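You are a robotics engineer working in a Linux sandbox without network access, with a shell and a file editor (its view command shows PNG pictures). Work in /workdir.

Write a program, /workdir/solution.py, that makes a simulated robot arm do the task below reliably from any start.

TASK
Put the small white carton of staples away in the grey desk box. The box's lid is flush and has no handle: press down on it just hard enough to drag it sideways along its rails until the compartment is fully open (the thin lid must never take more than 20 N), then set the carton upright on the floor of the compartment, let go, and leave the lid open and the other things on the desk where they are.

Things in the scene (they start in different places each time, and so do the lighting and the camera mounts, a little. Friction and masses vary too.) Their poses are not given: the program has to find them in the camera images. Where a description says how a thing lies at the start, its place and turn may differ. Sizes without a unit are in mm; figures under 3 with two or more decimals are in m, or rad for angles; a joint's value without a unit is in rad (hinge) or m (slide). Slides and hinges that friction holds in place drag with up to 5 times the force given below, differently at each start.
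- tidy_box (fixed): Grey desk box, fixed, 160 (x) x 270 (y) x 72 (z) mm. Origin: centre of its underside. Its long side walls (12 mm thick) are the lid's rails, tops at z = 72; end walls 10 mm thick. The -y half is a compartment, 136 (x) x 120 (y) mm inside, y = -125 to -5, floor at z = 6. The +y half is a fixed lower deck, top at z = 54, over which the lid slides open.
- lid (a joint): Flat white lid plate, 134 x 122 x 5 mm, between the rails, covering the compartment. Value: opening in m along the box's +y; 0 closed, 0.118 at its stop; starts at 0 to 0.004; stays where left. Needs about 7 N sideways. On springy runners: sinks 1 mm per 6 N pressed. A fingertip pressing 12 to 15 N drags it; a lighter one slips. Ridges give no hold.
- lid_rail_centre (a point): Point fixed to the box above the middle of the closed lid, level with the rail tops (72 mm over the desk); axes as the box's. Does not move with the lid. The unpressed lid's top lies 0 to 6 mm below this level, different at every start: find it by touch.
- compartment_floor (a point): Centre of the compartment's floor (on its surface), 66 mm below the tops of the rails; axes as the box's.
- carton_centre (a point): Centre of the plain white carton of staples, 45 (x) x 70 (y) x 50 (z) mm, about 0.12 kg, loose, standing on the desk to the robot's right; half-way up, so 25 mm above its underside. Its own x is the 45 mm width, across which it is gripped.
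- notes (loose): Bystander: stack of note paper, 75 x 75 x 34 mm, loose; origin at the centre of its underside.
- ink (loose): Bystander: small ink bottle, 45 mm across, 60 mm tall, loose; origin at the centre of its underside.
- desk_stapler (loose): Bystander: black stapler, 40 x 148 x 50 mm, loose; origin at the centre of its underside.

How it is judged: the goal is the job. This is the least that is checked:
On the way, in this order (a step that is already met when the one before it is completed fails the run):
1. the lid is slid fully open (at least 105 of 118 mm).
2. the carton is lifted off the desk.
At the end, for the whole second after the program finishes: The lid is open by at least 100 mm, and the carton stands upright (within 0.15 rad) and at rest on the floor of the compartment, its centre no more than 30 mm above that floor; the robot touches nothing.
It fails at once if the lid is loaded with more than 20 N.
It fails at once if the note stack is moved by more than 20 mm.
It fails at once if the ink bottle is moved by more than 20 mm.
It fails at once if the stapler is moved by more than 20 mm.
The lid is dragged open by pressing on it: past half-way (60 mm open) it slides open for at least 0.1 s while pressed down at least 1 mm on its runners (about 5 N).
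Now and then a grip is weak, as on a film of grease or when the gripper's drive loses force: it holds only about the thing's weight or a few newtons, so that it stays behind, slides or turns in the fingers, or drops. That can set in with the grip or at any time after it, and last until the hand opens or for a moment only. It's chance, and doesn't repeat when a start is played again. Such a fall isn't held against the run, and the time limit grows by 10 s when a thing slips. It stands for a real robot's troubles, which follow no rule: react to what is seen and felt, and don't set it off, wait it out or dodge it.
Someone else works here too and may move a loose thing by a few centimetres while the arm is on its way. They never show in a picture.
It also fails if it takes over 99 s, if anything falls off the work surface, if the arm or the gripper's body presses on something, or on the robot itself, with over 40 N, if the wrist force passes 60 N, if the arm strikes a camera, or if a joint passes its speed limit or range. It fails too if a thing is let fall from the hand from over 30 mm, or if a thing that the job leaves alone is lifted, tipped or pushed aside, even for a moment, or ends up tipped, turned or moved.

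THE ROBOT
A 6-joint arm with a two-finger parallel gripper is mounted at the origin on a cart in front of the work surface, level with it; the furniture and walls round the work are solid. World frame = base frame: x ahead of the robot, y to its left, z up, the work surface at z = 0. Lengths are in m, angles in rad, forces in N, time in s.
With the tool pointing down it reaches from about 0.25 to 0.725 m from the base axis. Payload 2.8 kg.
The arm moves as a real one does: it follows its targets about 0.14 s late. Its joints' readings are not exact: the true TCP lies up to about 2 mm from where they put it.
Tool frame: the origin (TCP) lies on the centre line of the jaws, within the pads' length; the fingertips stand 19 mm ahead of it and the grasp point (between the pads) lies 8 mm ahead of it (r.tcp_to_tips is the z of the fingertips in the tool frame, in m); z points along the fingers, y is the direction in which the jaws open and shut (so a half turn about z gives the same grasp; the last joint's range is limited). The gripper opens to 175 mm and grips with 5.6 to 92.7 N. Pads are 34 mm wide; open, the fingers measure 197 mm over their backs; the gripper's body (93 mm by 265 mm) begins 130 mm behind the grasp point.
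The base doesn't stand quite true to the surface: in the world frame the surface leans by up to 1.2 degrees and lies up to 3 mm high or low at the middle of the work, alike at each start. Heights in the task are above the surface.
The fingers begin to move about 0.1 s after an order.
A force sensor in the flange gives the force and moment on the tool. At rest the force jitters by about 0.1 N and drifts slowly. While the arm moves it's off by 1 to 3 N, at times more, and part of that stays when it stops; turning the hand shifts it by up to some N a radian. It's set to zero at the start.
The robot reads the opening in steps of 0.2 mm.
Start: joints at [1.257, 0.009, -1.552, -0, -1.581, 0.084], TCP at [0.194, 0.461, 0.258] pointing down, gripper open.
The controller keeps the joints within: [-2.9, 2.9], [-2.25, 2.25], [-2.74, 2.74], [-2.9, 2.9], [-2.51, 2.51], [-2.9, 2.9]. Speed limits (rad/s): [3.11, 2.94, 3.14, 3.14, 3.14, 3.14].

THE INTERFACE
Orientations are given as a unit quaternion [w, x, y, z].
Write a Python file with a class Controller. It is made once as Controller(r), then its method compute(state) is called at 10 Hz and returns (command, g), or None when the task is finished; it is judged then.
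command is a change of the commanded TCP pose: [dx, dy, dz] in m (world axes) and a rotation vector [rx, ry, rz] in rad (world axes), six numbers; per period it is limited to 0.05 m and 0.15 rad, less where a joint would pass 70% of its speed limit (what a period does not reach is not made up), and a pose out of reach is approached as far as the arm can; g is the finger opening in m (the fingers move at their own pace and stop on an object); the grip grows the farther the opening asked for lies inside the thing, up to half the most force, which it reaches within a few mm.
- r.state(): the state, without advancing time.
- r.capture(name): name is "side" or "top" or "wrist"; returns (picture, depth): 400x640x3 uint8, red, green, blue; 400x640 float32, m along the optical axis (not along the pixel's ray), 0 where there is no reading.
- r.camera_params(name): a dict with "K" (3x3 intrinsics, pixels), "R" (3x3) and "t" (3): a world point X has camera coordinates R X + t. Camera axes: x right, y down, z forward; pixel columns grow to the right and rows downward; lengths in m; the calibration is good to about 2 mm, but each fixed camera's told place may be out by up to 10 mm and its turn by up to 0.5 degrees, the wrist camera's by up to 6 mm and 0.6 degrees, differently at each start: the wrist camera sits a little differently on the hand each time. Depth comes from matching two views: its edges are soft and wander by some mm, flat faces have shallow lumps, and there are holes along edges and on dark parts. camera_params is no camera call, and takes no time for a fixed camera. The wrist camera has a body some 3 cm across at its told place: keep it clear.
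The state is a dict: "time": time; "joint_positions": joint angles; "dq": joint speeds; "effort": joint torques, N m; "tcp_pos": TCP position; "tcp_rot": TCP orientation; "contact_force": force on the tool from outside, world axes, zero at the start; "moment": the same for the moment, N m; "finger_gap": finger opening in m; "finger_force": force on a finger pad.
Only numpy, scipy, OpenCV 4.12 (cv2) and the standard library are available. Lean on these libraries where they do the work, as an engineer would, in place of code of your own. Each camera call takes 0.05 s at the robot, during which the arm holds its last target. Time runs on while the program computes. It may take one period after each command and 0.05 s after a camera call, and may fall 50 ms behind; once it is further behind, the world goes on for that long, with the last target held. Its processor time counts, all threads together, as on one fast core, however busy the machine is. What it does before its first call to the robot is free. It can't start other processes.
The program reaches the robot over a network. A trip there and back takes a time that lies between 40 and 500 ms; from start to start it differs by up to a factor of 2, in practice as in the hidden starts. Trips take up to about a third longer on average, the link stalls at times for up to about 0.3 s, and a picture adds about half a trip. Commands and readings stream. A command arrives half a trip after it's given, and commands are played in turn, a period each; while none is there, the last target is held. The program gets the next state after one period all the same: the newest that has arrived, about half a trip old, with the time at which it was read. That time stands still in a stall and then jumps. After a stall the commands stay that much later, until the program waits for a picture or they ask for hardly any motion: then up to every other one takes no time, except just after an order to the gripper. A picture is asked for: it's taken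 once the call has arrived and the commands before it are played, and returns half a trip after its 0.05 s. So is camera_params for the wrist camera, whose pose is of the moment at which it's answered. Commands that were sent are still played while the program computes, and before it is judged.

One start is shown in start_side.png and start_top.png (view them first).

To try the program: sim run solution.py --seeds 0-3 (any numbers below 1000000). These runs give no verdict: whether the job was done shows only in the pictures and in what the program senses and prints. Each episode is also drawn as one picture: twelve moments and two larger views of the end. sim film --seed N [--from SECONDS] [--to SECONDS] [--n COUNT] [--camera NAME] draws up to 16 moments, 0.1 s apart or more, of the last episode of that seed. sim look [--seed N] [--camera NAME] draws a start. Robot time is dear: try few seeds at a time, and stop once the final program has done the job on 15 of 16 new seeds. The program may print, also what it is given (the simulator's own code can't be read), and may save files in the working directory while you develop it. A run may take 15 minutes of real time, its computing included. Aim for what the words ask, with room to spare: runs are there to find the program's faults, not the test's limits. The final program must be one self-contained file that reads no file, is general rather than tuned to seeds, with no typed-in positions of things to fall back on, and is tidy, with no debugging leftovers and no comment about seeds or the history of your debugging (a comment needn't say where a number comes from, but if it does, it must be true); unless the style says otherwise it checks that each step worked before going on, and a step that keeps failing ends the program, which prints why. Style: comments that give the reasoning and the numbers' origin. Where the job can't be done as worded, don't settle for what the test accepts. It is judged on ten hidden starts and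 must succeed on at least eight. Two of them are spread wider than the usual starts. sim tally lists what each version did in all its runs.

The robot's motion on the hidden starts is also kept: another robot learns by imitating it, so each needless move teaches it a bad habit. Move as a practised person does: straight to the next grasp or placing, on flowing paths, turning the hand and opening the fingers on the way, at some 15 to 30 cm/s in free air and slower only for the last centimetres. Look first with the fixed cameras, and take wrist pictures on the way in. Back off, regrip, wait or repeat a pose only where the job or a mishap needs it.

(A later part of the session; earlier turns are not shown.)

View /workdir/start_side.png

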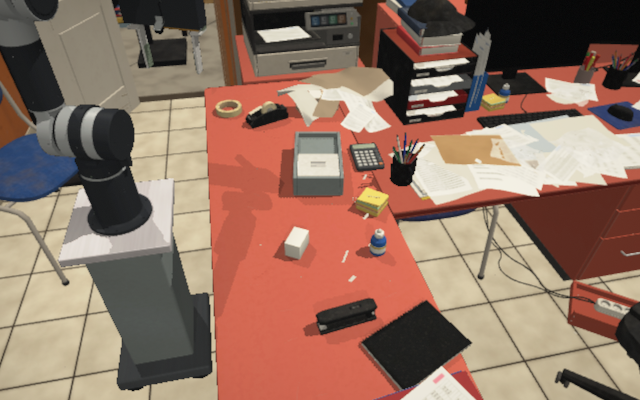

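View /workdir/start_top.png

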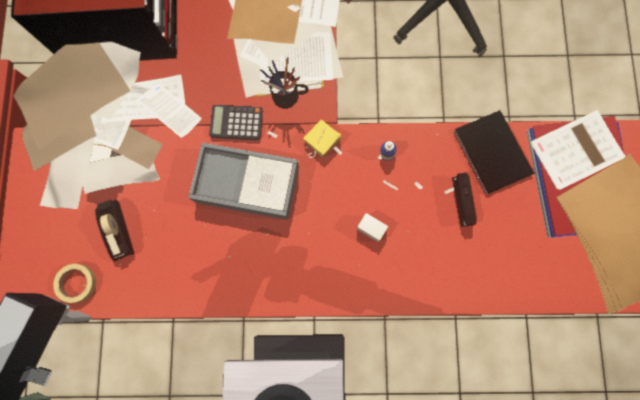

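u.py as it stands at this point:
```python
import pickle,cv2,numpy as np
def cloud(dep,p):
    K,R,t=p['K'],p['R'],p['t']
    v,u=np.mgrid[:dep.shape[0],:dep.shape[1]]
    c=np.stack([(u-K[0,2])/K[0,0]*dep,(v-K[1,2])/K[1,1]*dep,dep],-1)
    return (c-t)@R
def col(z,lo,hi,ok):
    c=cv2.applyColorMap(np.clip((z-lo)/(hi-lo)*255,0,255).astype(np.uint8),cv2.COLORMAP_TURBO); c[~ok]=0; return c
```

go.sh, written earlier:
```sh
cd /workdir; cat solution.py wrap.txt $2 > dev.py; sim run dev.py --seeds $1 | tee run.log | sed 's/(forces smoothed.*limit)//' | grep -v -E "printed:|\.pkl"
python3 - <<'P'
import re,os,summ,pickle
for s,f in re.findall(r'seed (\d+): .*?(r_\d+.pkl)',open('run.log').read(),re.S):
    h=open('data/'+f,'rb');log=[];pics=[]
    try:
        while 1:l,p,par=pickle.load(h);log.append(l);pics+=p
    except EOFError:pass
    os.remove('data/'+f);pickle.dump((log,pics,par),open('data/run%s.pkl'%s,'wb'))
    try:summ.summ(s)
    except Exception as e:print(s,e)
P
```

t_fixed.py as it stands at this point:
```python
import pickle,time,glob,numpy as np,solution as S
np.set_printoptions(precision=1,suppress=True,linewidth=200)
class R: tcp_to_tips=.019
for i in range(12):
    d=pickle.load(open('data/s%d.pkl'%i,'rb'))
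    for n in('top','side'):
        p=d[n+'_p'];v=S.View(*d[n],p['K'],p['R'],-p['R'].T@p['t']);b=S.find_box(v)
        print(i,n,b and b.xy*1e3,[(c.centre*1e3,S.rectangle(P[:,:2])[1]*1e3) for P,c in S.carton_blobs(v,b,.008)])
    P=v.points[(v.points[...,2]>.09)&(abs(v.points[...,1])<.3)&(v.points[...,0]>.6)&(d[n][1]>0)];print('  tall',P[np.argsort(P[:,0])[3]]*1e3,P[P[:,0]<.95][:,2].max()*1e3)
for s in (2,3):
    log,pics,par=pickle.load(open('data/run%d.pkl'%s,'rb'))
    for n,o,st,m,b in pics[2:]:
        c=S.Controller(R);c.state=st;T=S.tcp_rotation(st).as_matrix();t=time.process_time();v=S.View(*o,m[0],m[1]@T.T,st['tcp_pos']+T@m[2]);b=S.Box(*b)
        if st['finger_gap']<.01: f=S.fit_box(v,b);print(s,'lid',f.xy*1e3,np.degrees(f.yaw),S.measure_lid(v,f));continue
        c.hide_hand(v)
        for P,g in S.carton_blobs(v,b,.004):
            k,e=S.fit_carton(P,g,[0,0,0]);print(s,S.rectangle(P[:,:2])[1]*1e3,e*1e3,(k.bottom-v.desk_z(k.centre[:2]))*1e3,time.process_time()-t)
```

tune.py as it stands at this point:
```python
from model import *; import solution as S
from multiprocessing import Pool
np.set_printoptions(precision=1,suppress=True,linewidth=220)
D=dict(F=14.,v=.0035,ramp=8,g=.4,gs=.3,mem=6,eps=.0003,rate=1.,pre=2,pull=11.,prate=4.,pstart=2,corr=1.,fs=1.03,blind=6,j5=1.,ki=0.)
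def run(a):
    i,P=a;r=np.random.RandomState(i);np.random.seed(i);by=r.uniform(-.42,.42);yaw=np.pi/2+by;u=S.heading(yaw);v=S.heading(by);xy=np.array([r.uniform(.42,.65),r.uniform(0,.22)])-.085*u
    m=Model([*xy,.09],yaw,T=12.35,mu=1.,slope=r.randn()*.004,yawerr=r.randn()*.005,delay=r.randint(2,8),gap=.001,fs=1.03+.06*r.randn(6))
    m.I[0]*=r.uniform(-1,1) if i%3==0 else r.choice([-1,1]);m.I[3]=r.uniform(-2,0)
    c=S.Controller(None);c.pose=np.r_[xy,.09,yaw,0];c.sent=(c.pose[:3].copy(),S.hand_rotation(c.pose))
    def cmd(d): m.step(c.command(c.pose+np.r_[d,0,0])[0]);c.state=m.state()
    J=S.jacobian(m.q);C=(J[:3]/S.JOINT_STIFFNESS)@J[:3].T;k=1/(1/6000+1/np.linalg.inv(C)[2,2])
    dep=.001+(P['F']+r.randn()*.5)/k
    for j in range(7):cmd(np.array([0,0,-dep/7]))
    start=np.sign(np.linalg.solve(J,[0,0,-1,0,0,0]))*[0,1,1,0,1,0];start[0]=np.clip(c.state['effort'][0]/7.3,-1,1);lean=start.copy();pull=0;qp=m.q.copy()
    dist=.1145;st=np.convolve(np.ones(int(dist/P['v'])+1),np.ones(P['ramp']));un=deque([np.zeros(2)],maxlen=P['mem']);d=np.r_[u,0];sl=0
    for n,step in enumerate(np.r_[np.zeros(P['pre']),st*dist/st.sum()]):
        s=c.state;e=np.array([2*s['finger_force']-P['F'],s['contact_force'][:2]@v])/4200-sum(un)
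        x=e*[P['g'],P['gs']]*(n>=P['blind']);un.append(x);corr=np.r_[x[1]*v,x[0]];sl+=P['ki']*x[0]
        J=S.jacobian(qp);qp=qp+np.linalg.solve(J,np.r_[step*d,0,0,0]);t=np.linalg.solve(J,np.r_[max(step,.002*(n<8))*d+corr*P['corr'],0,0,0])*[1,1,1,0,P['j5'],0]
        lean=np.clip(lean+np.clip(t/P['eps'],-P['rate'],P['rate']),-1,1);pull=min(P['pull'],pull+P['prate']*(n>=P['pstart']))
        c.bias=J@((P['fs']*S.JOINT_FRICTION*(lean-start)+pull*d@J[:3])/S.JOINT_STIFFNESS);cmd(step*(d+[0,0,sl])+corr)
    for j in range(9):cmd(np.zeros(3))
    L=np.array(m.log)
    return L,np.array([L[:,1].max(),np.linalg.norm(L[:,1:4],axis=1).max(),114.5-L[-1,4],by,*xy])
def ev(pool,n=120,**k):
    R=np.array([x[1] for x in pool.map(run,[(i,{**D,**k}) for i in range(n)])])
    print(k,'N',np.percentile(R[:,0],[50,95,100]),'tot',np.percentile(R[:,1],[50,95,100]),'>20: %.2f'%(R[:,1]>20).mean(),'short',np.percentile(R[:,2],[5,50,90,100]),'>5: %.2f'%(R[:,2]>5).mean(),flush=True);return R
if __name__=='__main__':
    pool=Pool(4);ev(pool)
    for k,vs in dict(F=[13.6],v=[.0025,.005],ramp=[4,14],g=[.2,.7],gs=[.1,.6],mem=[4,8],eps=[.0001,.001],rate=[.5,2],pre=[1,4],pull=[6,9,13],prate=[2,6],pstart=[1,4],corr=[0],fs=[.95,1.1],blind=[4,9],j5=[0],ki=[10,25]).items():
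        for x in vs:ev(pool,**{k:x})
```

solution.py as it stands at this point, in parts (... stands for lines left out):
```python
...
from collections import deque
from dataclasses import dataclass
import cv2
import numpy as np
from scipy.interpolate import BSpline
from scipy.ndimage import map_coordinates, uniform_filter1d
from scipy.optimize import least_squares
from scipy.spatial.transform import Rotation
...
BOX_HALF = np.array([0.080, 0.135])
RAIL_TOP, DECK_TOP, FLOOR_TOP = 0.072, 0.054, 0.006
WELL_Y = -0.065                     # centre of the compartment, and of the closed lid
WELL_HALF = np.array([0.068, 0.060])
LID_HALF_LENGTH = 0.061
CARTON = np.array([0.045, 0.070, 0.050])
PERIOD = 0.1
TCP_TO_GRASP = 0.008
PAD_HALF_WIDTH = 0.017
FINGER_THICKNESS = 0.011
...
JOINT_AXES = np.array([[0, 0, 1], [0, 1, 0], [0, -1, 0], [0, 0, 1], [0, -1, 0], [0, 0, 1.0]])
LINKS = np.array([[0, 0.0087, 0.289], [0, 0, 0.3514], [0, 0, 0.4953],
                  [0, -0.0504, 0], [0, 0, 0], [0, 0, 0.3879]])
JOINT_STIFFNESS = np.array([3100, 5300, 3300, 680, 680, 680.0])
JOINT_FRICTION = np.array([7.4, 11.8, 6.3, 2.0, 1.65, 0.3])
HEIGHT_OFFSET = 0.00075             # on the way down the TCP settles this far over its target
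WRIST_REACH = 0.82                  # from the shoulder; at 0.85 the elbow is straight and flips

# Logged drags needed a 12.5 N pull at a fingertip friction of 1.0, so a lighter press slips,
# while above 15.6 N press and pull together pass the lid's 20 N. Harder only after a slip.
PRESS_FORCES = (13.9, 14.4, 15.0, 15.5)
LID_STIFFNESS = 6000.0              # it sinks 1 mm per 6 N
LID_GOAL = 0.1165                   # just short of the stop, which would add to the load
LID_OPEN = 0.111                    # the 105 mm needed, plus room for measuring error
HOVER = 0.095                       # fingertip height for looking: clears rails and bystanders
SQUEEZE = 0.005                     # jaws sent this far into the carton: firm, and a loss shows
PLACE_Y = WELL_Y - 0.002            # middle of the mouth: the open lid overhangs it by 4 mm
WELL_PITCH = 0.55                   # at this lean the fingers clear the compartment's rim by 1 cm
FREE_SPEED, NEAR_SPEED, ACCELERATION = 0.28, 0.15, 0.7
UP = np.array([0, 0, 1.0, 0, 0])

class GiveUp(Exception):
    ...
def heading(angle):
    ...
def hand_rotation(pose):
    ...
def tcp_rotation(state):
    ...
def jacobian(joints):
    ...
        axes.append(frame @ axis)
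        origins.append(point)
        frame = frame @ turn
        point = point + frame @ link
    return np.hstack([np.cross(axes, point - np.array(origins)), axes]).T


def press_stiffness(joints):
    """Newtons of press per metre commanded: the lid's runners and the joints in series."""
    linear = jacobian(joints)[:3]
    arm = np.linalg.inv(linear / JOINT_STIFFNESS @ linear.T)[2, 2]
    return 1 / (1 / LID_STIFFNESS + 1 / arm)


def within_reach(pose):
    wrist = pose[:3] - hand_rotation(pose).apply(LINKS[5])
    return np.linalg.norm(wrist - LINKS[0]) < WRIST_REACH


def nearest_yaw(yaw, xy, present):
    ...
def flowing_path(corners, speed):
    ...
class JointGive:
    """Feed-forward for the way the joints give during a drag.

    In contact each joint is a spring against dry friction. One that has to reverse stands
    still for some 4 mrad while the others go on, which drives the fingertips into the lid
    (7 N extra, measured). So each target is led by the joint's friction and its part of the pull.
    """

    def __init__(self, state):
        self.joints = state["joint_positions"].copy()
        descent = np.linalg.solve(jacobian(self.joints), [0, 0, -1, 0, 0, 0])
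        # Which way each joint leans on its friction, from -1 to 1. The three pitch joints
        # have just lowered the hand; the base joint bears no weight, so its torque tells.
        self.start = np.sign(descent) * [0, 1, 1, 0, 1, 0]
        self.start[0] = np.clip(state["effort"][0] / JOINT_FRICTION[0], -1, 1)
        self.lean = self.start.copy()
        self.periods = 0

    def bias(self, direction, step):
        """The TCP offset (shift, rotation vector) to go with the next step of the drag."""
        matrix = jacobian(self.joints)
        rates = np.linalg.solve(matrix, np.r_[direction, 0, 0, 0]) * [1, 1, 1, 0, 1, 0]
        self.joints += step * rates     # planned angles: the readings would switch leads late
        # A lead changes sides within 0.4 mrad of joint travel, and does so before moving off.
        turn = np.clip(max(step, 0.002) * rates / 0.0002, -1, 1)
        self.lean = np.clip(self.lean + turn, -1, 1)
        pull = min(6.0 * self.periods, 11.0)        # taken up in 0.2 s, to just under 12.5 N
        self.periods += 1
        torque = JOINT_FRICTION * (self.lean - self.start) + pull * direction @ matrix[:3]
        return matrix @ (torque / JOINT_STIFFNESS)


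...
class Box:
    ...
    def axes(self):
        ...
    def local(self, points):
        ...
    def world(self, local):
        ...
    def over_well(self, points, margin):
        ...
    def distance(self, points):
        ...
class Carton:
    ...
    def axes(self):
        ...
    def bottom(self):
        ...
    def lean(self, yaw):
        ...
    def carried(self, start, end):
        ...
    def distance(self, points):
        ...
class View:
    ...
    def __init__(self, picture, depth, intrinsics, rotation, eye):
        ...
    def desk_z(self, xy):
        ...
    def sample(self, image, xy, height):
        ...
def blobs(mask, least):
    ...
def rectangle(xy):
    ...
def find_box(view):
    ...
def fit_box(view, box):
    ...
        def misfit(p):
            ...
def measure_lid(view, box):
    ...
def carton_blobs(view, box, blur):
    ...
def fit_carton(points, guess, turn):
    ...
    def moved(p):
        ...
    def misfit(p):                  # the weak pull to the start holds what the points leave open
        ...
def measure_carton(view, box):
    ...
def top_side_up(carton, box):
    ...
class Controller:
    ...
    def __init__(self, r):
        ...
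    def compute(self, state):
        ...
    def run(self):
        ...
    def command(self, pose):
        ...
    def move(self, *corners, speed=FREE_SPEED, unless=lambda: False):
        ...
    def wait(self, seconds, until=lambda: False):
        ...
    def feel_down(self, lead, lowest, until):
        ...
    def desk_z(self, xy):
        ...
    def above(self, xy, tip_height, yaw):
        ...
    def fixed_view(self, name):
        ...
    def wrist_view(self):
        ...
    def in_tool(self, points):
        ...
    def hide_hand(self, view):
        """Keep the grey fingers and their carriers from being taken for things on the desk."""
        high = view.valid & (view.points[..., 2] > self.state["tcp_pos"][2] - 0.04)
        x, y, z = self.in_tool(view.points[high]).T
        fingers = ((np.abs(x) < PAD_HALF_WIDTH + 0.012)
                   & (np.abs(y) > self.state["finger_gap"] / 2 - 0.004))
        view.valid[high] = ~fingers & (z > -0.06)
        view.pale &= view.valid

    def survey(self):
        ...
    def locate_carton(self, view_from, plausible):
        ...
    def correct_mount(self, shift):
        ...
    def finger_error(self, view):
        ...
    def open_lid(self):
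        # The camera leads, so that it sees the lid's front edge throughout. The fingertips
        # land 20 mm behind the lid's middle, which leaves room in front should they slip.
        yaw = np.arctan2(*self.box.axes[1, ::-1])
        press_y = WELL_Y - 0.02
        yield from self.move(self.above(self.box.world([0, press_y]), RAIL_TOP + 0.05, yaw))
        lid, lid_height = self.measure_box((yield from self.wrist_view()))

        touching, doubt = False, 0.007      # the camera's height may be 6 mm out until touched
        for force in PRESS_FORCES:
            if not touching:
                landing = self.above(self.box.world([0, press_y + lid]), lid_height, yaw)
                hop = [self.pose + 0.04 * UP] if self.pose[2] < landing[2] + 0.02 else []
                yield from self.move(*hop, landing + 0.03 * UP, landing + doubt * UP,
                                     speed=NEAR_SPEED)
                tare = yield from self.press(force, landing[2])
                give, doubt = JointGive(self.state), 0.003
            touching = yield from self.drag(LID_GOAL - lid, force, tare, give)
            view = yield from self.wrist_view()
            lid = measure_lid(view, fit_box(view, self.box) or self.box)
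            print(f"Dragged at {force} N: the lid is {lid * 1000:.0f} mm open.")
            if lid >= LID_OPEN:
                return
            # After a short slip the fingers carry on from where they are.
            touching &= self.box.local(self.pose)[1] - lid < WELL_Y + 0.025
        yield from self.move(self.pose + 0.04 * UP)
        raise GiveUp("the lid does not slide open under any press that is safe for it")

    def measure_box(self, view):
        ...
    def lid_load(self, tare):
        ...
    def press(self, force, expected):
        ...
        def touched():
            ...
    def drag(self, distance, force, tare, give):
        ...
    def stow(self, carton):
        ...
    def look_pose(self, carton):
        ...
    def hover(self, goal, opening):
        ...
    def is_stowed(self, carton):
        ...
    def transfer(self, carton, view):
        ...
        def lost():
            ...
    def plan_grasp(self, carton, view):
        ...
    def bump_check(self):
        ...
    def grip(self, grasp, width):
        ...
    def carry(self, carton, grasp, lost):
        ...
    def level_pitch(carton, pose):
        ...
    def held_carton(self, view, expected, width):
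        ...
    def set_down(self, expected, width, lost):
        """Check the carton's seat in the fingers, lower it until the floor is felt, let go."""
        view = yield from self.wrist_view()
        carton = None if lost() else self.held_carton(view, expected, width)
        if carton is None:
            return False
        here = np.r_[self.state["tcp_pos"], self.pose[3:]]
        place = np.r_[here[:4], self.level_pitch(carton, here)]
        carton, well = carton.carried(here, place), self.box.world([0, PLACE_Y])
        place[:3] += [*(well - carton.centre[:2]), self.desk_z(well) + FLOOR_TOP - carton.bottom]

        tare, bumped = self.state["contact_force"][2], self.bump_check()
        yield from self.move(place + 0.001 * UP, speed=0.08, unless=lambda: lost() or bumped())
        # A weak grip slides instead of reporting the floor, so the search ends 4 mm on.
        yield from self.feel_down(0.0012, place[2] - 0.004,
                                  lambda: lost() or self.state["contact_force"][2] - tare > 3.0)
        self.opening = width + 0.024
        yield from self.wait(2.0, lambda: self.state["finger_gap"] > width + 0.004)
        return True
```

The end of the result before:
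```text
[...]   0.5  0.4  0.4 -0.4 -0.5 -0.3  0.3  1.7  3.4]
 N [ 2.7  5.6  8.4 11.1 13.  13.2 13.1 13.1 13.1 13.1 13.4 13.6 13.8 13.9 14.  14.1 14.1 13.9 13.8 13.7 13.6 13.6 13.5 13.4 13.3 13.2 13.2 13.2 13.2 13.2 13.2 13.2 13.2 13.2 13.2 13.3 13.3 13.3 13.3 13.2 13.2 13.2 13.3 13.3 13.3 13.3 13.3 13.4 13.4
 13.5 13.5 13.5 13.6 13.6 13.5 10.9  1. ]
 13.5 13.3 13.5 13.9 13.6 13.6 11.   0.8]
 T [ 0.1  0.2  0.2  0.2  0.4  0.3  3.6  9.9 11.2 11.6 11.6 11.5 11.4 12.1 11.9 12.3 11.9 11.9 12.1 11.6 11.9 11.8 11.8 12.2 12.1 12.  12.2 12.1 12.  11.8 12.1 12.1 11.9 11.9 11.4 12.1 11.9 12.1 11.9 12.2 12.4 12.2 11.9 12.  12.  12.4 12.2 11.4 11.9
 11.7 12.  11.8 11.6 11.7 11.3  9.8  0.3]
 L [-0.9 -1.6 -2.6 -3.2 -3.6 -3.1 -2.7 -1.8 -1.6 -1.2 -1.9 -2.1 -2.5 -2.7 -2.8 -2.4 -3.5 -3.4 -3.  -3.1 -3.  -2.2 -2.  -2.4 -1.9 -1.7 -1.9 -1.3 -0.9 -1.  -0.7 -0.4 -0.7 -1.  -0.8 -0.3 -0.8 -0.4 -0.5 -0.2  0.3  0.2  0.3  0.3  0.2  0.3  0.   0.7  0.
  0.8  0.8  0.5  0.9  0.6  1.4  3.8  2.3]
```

```bash
cd /workdir; export OPENBLAS_NUM_THREADS=1; python3 - <<'E'
import pickle,numpy as np,cv2,solution as S
from u import col
np.set_printoptions(precision=1,suppress=True,linewidth=250)
log,pics,par=pickle.load(open('data/run8.pkl','rb'))
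for tag,st,p,b,o in log:
    if 17.1<st['time']<19 or 22.4<st['time']<24.5: print(tag,'%.2f'%st['time'],p[:3]*1e3,st['tcp_pos']*1e3,st['contact_force'],'%.1f %.1f'%(st['finger_gap']*1e3,st['finger_force']))
class R: tcp_to_tips=.019
rows=[]
for s in (8,1,10):
    log,pics,par=pickle.load(open('data/run%d.pkl'%s,'rb'));r=[]
    for k,(n,o,st,m,b) in enumerate(pics[4:6]):
        c=S.Controller(R);c.state=st;T=S.tcp_rotation(st).as_matrix();v=S.View(*o,m[0],m[1]@T.T,st['tcp_pos']+T@m[2])
        if k==0:c.hide_hand(v);r+=[o[0][...,::-1],col(v.height,0,.1,v.valid)]
        else:r.append(o[0][...,::-1])
    rows.append(np.hstack(r))
cv2.imwrite('pics/m.png',np.vstack(rows))
s=open('tune.py').read()
s=s.replace("+pull*d@J[:3])","+(pull*d+P['un']*min(n/2,1)*Fh)@J[:3])").replace("    dep=","    Kc=np.linalg.inv(C);Fh=v*(v@Kc[:2,2])/Kc[2,2]*P['F'];Fh=np.r_[Fh,0]\n    dep=")
s=s.replace("def run","D.update(F=13.5,v=.003,g=.4,gs=.1,mem=5,fs=1.,pre=3,pstart=1,prate=6,corr=0,eps=.0002,un=0,F0=-.5)\ndef run").replace("(P['F']+r.randn()*.5)","(P['F']+P['F0']+r.randn()*.25)").replace("F=13.5","F=13.9")
open('tune.py','w').write(s)
E
python3 -c "
from tune import *
p=Pool(4);ev(p);ev(p,un=.5);ev(p,un=1);ev(p,un=1,F=13.7);ev(p,un=1,F=14.1)"
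```

View /workdir/pics/m.png

```text
transfer/grip/move 17.18 [ 468.8 -393.3   31.4] [ 469.3 -393.6   77.4] [-0.3  2.4  1.3] 85.1 0.0
transfer/grip/move 17.25 [ 468.8 -393.3   31.2] [ 469.2 -393.3   65.8] [-0.7  1.2  0.9] 85.1 0.0
transfer/grip/wait 17.39 [ 468.8 -393.3   31.2] [ 468.5 -392.8   46.2] [-0.4  1.9 -0.9] 85.1 0.0
transfer/grip/wait 17.47 [ 468.8 -393.3   31.2] [ 468.4 -392.7   39.1] [-1.   1.1 -0.8] 85.1 0.0
transfer/grip/wait 17.57 [ 468.8 -393.3   31.2] [ 468.5 -392.8   33.7] [-1.5  1.4 -0.5] 85.1 0.0
transfer/grip/wait 17.60 [ 468.8 -393.3   31.2] [ 468.6 -392.9   33.1] [-1.6  1.3 -0.6] 85.1 0.0
transfer/grip/wait 17.79 [ 468.8 -393.3   31.2] [ 469.2 -393.3   32.3] [-1.4  1.6 -0.1] 74.7 0.0
transfer/grip/wait 17.88 [ 468.8 -393.3   31.2] [ 469.2 -393.3   32.3] [-1.4  1.4 -0.2] 55.5 0.0
transfer/carry/move 18.00 [ 468.8 -393.3   32.8] [ 469.1 -393.3   32.2] [-1.3  1.7  1.2] 44.7 46.3
transfer/carry/move 18.07 [ 468.8 -393.2   37.5] [ 469.1 -393.3   32.2] [-1.3  1.6  0.9] 44.7 46.3
transfer/carry/move 18.19 [ 468.8 -392.6   48. ] [ 469.1 -393.3   32.2] [-1.4  1.7  0.9] 44.7 46.3
transfer/carry/move 18.28 [ 468.7 -390.    64.8] [ 469.1 -393.3   32.2] [-1.2  1.6  1.6] 44.7 46.3
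transfer/carry/move 18.38 [ 468.6 -382.6   86.5] [ 469.1 -393.3   32.2] [-0.9  1.6  2.3] 44.7 46.3
transfer/carry/move 18.49 [ 468.4 -367.7  107.4] [ 468.8 -393.    32.3] [-0.3  0.5 -0.6] 44.7 46.3
transfer/carry/move 18.59 [ 468.  -346.5  121.9] [ 466.4 -391.2   36.2] [-1.3  1.9 -3.2] 44.7 46.3
transfer/carry/move 18.68 [ 467.7 -322.5  129.5] [ 466.5 -390.9   47.8] [-0.7  1.5 -2.9] 44.7 46.3
transfer/carry/move 18.77 [ 467.3 -297.6  132. ] [ 467.5 -388.7   65.1] [-0.3 -0.2 -1.6] 44.7 46.3
transfer/carry/move 18.88 [ 466.9 -272.6  132. ] [ 468.3 -380.4   88.4] [-0.6  0.2 -3.2] 44.7 46.3
transfer/carry/move 18.99 [ 466.5 -247.5  132. ] [ 470.2 -365.2  111.2] [-0.9 -0.6  0.9] 45.0 9.5
transfer/set_down/feel_down 22.48 [462.4  40.1  42.1] [462.2  41.1  43.4] [ 3.6 -0.4 -1.2] 44.7 46.3
transfer/set_down/feel_down 22.59 [462.4  40.1  41.8] [462.5  41.2  43.4] [ 3.6 -0.5 -1.1] 44.7 46.4
transfer/set_down/feel_down 22.70 [462.4  40.1  41.5] [462.6  40.9  43.4] [ 3.4 -0.6 -1.1] 44.7 46.4
transfer/set_down/feel_down 22.78 [462.4  40.1  41.4] [462.7  40.7  43.4] [ 3.2 -0.9 -1. ] 44.7 46.3
transfer/set_down/feel_down 22.90 [462.4  40.1  41.1] [462.6  40.5  43.1] [ 3.4 -1.  -0.4] 44.7 46.4
transfer/set_down/feel_down 23.00 [462.4  40.1  40.8] [462.6  40.4  42.7] [ 3.2 -0.7 -0.4] 44.7 46.3
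transfer/set_down/feel_down 23.10 [462.4  40.1  40.5] [462.5  40.4  42.3] [ 3.1 -0.5 -0.4] 44.7 46.4
transfer/set_down/feel_down 23.19 [462.4  40.1  40.2] [462.5  40.3  42.1] [ 3.3 -0.5 -0.5] 44.7 46.4
transfer/set_down/feel_down 23.29 [462.4  40.1  40. ] [462.5  40.3  41.9] [ 3.3 -0.3 -0.8] 44.7 46.3
transfer/set_down/feel_down 23.40 [462.4  40.1  39.7] [462.5  40.3  41.6] [ 3.3 -0.3 -0.7] 44.7 46.3
transfer/set_down/feel_down 23.50 [462.4  40.1  39.4] [462.5  40.3  41.3] [ 3.4 -0.5 -0.6] 44.7 46.4
transfer/set_down/feel_down 23.58 [462.4  40.1  39.1] [462.5  40.3  41.1] [ 3.  -0.9 -0.7] 44.7 46.3
transfer/set_down/feel_down 23.69 [462.4  40.1  38.9] [462.5  40.3  40.8] [ 2.8 -1.3  1.5] 44.7 46.3
transfer/set_down/wait 23.79 [462.4  40.1  38.9] [462.5  40.3  40.8] [ 2.1 -2.2  4.5] 44.7 46.3
transfer/set_down/wait 23.90 [462.4  40.1  38.9] [462.5  40.3  40.7] [ 1.2 -3.3  8.3] 44.7 46.4
transfer/set_down/wait 24.00 [462.4  40.1  38.9] [462.5  40.2  40.7] [ 0.1 -2.7 11.1] 44.7 46.4
transfer/set_down/wait 24.09 [462.4  40.1  38.9] [462.5  40.2  40.6] [-0.2 -3.  13.6] 44.7 46.4
hover 24.20 [462.4  40.1  40. ] [463.   40.4  40. ] [ 2.8 -0.9 -0.3] 53.3 0.0
hover 24.26 [462.4  40.1  44.7] [462.7  40.4  39.5] [ 2.9 -0.3 -0.2] 63.8 0.0
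hover 24.37 [462.4  40.1  55.2] [462.5  40.3  39.3] [ 3.  -0.2  0. ] 68.5 0.0
hover 24.48 [462.4  40.1  71.1] [462.5  40.3  39.3] [ 3.3 -0.5  0.1] 69.0 0.0
{} N [14.  14.7 15.4] tot [18.9 19.6 20. ] >20: 0.00 short [-0.1  0.4  3.7 11.1] >5: 0.07
{'un': 0.5} N [14.1 14.7 15.5] tot [18.8 19.3 19.9] >20: 0.00 short [0.  0.5 0.9 5. ] >5: 0.00
{'un': 1} N [14.2 14.9 15.7] tot [18.8 19.6 20. ] >20: 0.01 short [0.2 0.6 0.9 3.9] >5: 0.00
{'un': 1, 'F': 13.7} N [14.  14.7 15.5] tot [18.7 19.4 19.9] >20: 0.00 short [0.2 0.6 1.  4.5] >5: 0.00
{'un': 1, 'F': 14.1} N [14.4 15.1 15.9] tot [19.  19.7 20.2] >20: 0.02 short [0.2 0.5 0.9 3.5] >5: 0.00
```

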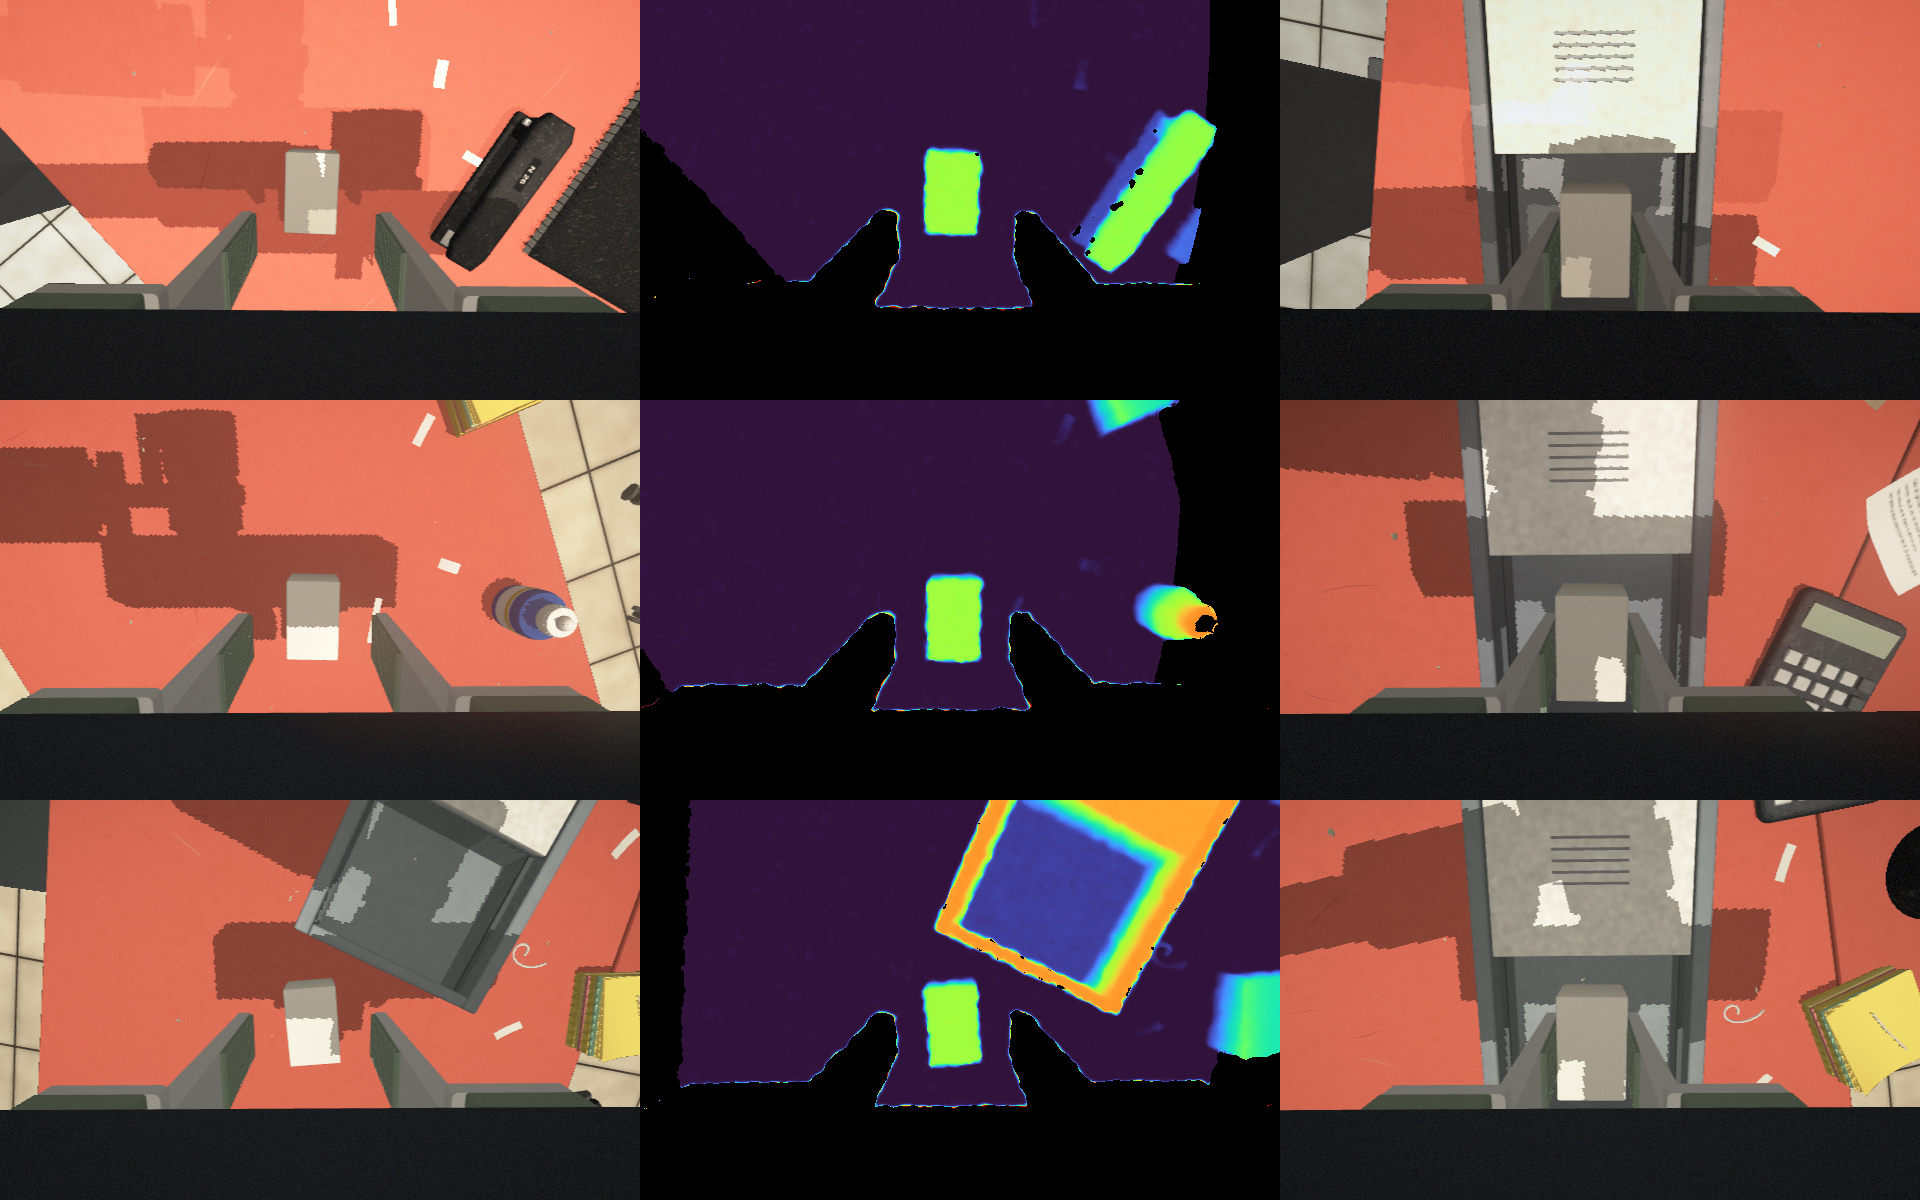

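```bash
cd /workdir; python3 - <<'E'
s=open('solution.py').read()
def rep(a,b):
    global s
    assert s.count(a)==1,a
    s=s.replace(a,b)
def between(a,b,new):
    global s
    i=s.index(a); j=s.index(b,i); s=s[:i]+new+s[j:]
between("def press_stiffness","def within_reach",'''def arm_stiffness(joints):
    """The force vector, per metre, with which the arm resists the TCP being pushed upwards."""
    linear = jacobian(joints)[:3]
    return np.linalg.inv(linear / JOINT_STIFFNESS @ linear.T)[2]


def press_stiffness(joints):
    """Newtons of press per metre commanded: the lid's runners and the joints in series."""
    return 1 / (1 / LID_STIFFNESS + 1 / arm_stiffness(joints)[2])


''')
rep("def __init__(self, state):\n        self.joints","def __init__(self, state, box, press):\n        self.joints")
rep("        self.periods = 0\n","""        self.periods = 0
        # The pull is a little under the 12.5 N needed. The press also wedges the fingertips
        # across the rails by some 4 N; easing 60 % of that did best in a model of arm and lid.
        across, along = box.axes
        resistance = arm_stiffness(self.joints)
        wedging = press * (resistance[:2] @ across) / resistance[2]
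        self.pull = 11.0 * along + 0.6 * wedging * across
""")
between("        pull = min(6.0","        return matrix @","""        pull = min(self.periods / 2, 1) * self.pull     # taken up in 0.2 s
        self.periods += 1
        torque = JOINT_FRICTION * (self.lean - self.start) + pull @ matrix[:2]
""")
rep("JointGive(self.state), 0.003","JointGive(self.state, self.box, force), 0.003")
rep("(13.9, 14.4,","(13.8, 14.4,")
rep("HOVER = 0.095 ","HOVER = 0.100 ")
between("        high = view.valid & (view.points","        view.pale &=",'''        hand = view.points[..., 2] > self.state["tcp_pos"][2] - 0.04
        x, y, z = self.in_tool(view.points[hand]).T
        fingers = ((np.abs(x) < PAD_HALF_WIDTH + 0.012)
                   & (np.abs(y) > self.state["finger_gap"] / 2 - 0.004)
                   & (np.abs(y) < self.state["finger_gap"] / 2 + 2 * FINGER_THICKNESS))
        # Pixels without depth come out at the camera itself, over 0.2 m behind the TCP.
        hand[hand] = (fingers & (z < self.r.tcp_to_tips + 0.004) | (z < -0.06)) & (z > -0.2)
        # Soft depth leaves a fringe round the hand, a few pixels wide, that hangs in mid-air.
        view.valid &= cv2.dilate(np.uint8(hand), np.ones((17, 17))) == 0
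''')
rep("self.move(place + 0.001 * UP, speed","self.move(place, speed")
open('solution.py','w').write(s)
E
cat > drop.txt <<'E'

def _tamper(s,o,tag):
    n=getattr(s,'n',0)
    if (n==0 and 'carry' in tag and DROP(s)) or 0<n<3:
        s.n=n+1; print('INJECT',s.state['time']) if n==0 else 0
        return o[0],0.048
    return o
Controller.tamper=_tamper
E
(cat drop.txt; echo "DROP=lambda s:True") > d1.txt; (cat drop.txt; echo "DROP=lambda s:s.box.local(s.pose)[1]>-.30") > d2.txt; (cat drop.txt; echo "DROP=lambda s:s.box.local(s.pose)[1]>-.175") > d3.txt;  (cat drop.txt; echo "DROP=lambda s:s.box.local(s.pose)[1]>-.14") > d4.txt
bash go.sh 4-4 d1.txt; bash go.sh 5-5 d2.txt; bash go.sh 6-6 d3.txt; bash go.sh 11-11 d4.txt
```

```text
seed 4: ran (23.23 s, 0.06 s of it while the program computed)
  peaks : {'wrist_N': 17.57, 'joint_speed': 0.26}
    mount [ 0.4 -1.2 -0. ]
    mount [0.  0.  4.9]
    Dragged at 13.8 N: the lid is 116 mm open.
    t 14.2 carton in box frame [ -37.3 -290.6] bottom -1.5 tilt 0.010
    INJECT 15.925
    held (array([-0.5, -0.3, 22.5]), -0.015)
    t 21.9 carton in box frame [  1.3 -67.2] bottom 5.7 tilt 0.011
    Done: the lid is open and the carton stands in the compartment.
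seed 4 drawn, picture: /workdir/pics/film_24_4.png
1 run
S4 box [587.3  13.6] -17 press 1.1s Nmax 14.6 Fzmax 14.1 Nmin 13.6 Nmed 13.7 T 9.8 lat 3.3 |F| 17.2 travel 113.0 end 21.5
seed 5: ran (31.4 s, 0.06 s of it while the program computed)
  peaks : {'wrist_N': 19.02, 'joint_speed': 0.22}
    mount [-2.  -3.9 -0. ]
    mount [0.  0.  2.9]
    Dragged at 13.8 N: the lid is 112 mm open.
    t 15.1 carton in box frame [  22.1 -456.3] bottom 0.2 tilt 0.009
    INJECT 17.7333
    The carton is not in the fingers: looking for it again.
    t 22.2 carton in box frame [  19.5 -304.4] bottom -0.0 tilt 0.011
    held (array([-0.3, -0.5,  8.7]), -0.014)
    t 30.0 carton in box frame [  0.2 -67.5] bottom 5.8 tilt 0.012
    Done: the lid is open and the carton stands in the compartment.
seed 5 drawn, picture: /workdir/pics/film_25_5.png
1 run
S5 box [630.1 101.7] -9 press 1.4s Nmax 14.5 Fzmax 14.4 Nmin 13.4 Nmed 13.6 T 12.4 lat 3.0 |F| 19.1 travel 112.5 end 29.6
seed 6: ran (25.57 s, 0.06 s of it while the program computed)
  peaks : {'wrist_N': 18.94, 'joint_speed': 0.3}
    mount [-0.8  0.9 -0. ]
    mount [ 0.   0.  -4.8]
    Dragged at 13.8 N: the lid is 117 mm open.
    t 16.0 carton in box frame [ -82.1 -435.5] bottom -1.3 tilt 0.011
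    INJECT 19.05
    The carton is not in the fingers: looking for it again.
    t 24.2 carton in box frame [ -48.4 -170.6] bottom -1.3 tilt 0.775
    Stopping: there is no room for the fingers beside the carton.
seed 6 drawn, picture: /workdir/pics/film_26_6.png
1 run
S6 box [550.4  71.4] -5 press 2.4s Nmax 14.4 Fzmax 14.4 Nmin 13.5 Nmed 13.9 T 12.7 lat 3.6 |F| 19.2 travel 114.5 end 23.9
seed 11: stopped at 19.38 s: the force at the wrist passed 60 N (19.38 s, 0.06 s of it while the program computed)
  peaks : {'wrist_N': 70.05, 'joint_speed': 0.26}
    mount [-0.   4.8  0. ]
    mount [0.  0.  1.1]
    Dragged at 13.8 N: the lid is 117 mm open.
    t 15.0 carton in box frame [ 152.2 -411.7] bottom -1.9 tilt 0.013
    INJECT 18.3833
seed 11 drawn, picture: /workdir/pics/film_27_11.png
1 run
S11 box [445.4 122.3] -19 press 1.9s Nmax 14.3 Fzmax 14.2 Nmin 13.7 Nmed 13.8 T 12.3 lat 4.1 |F| 18.9 travel 113.6 end 19.1
```

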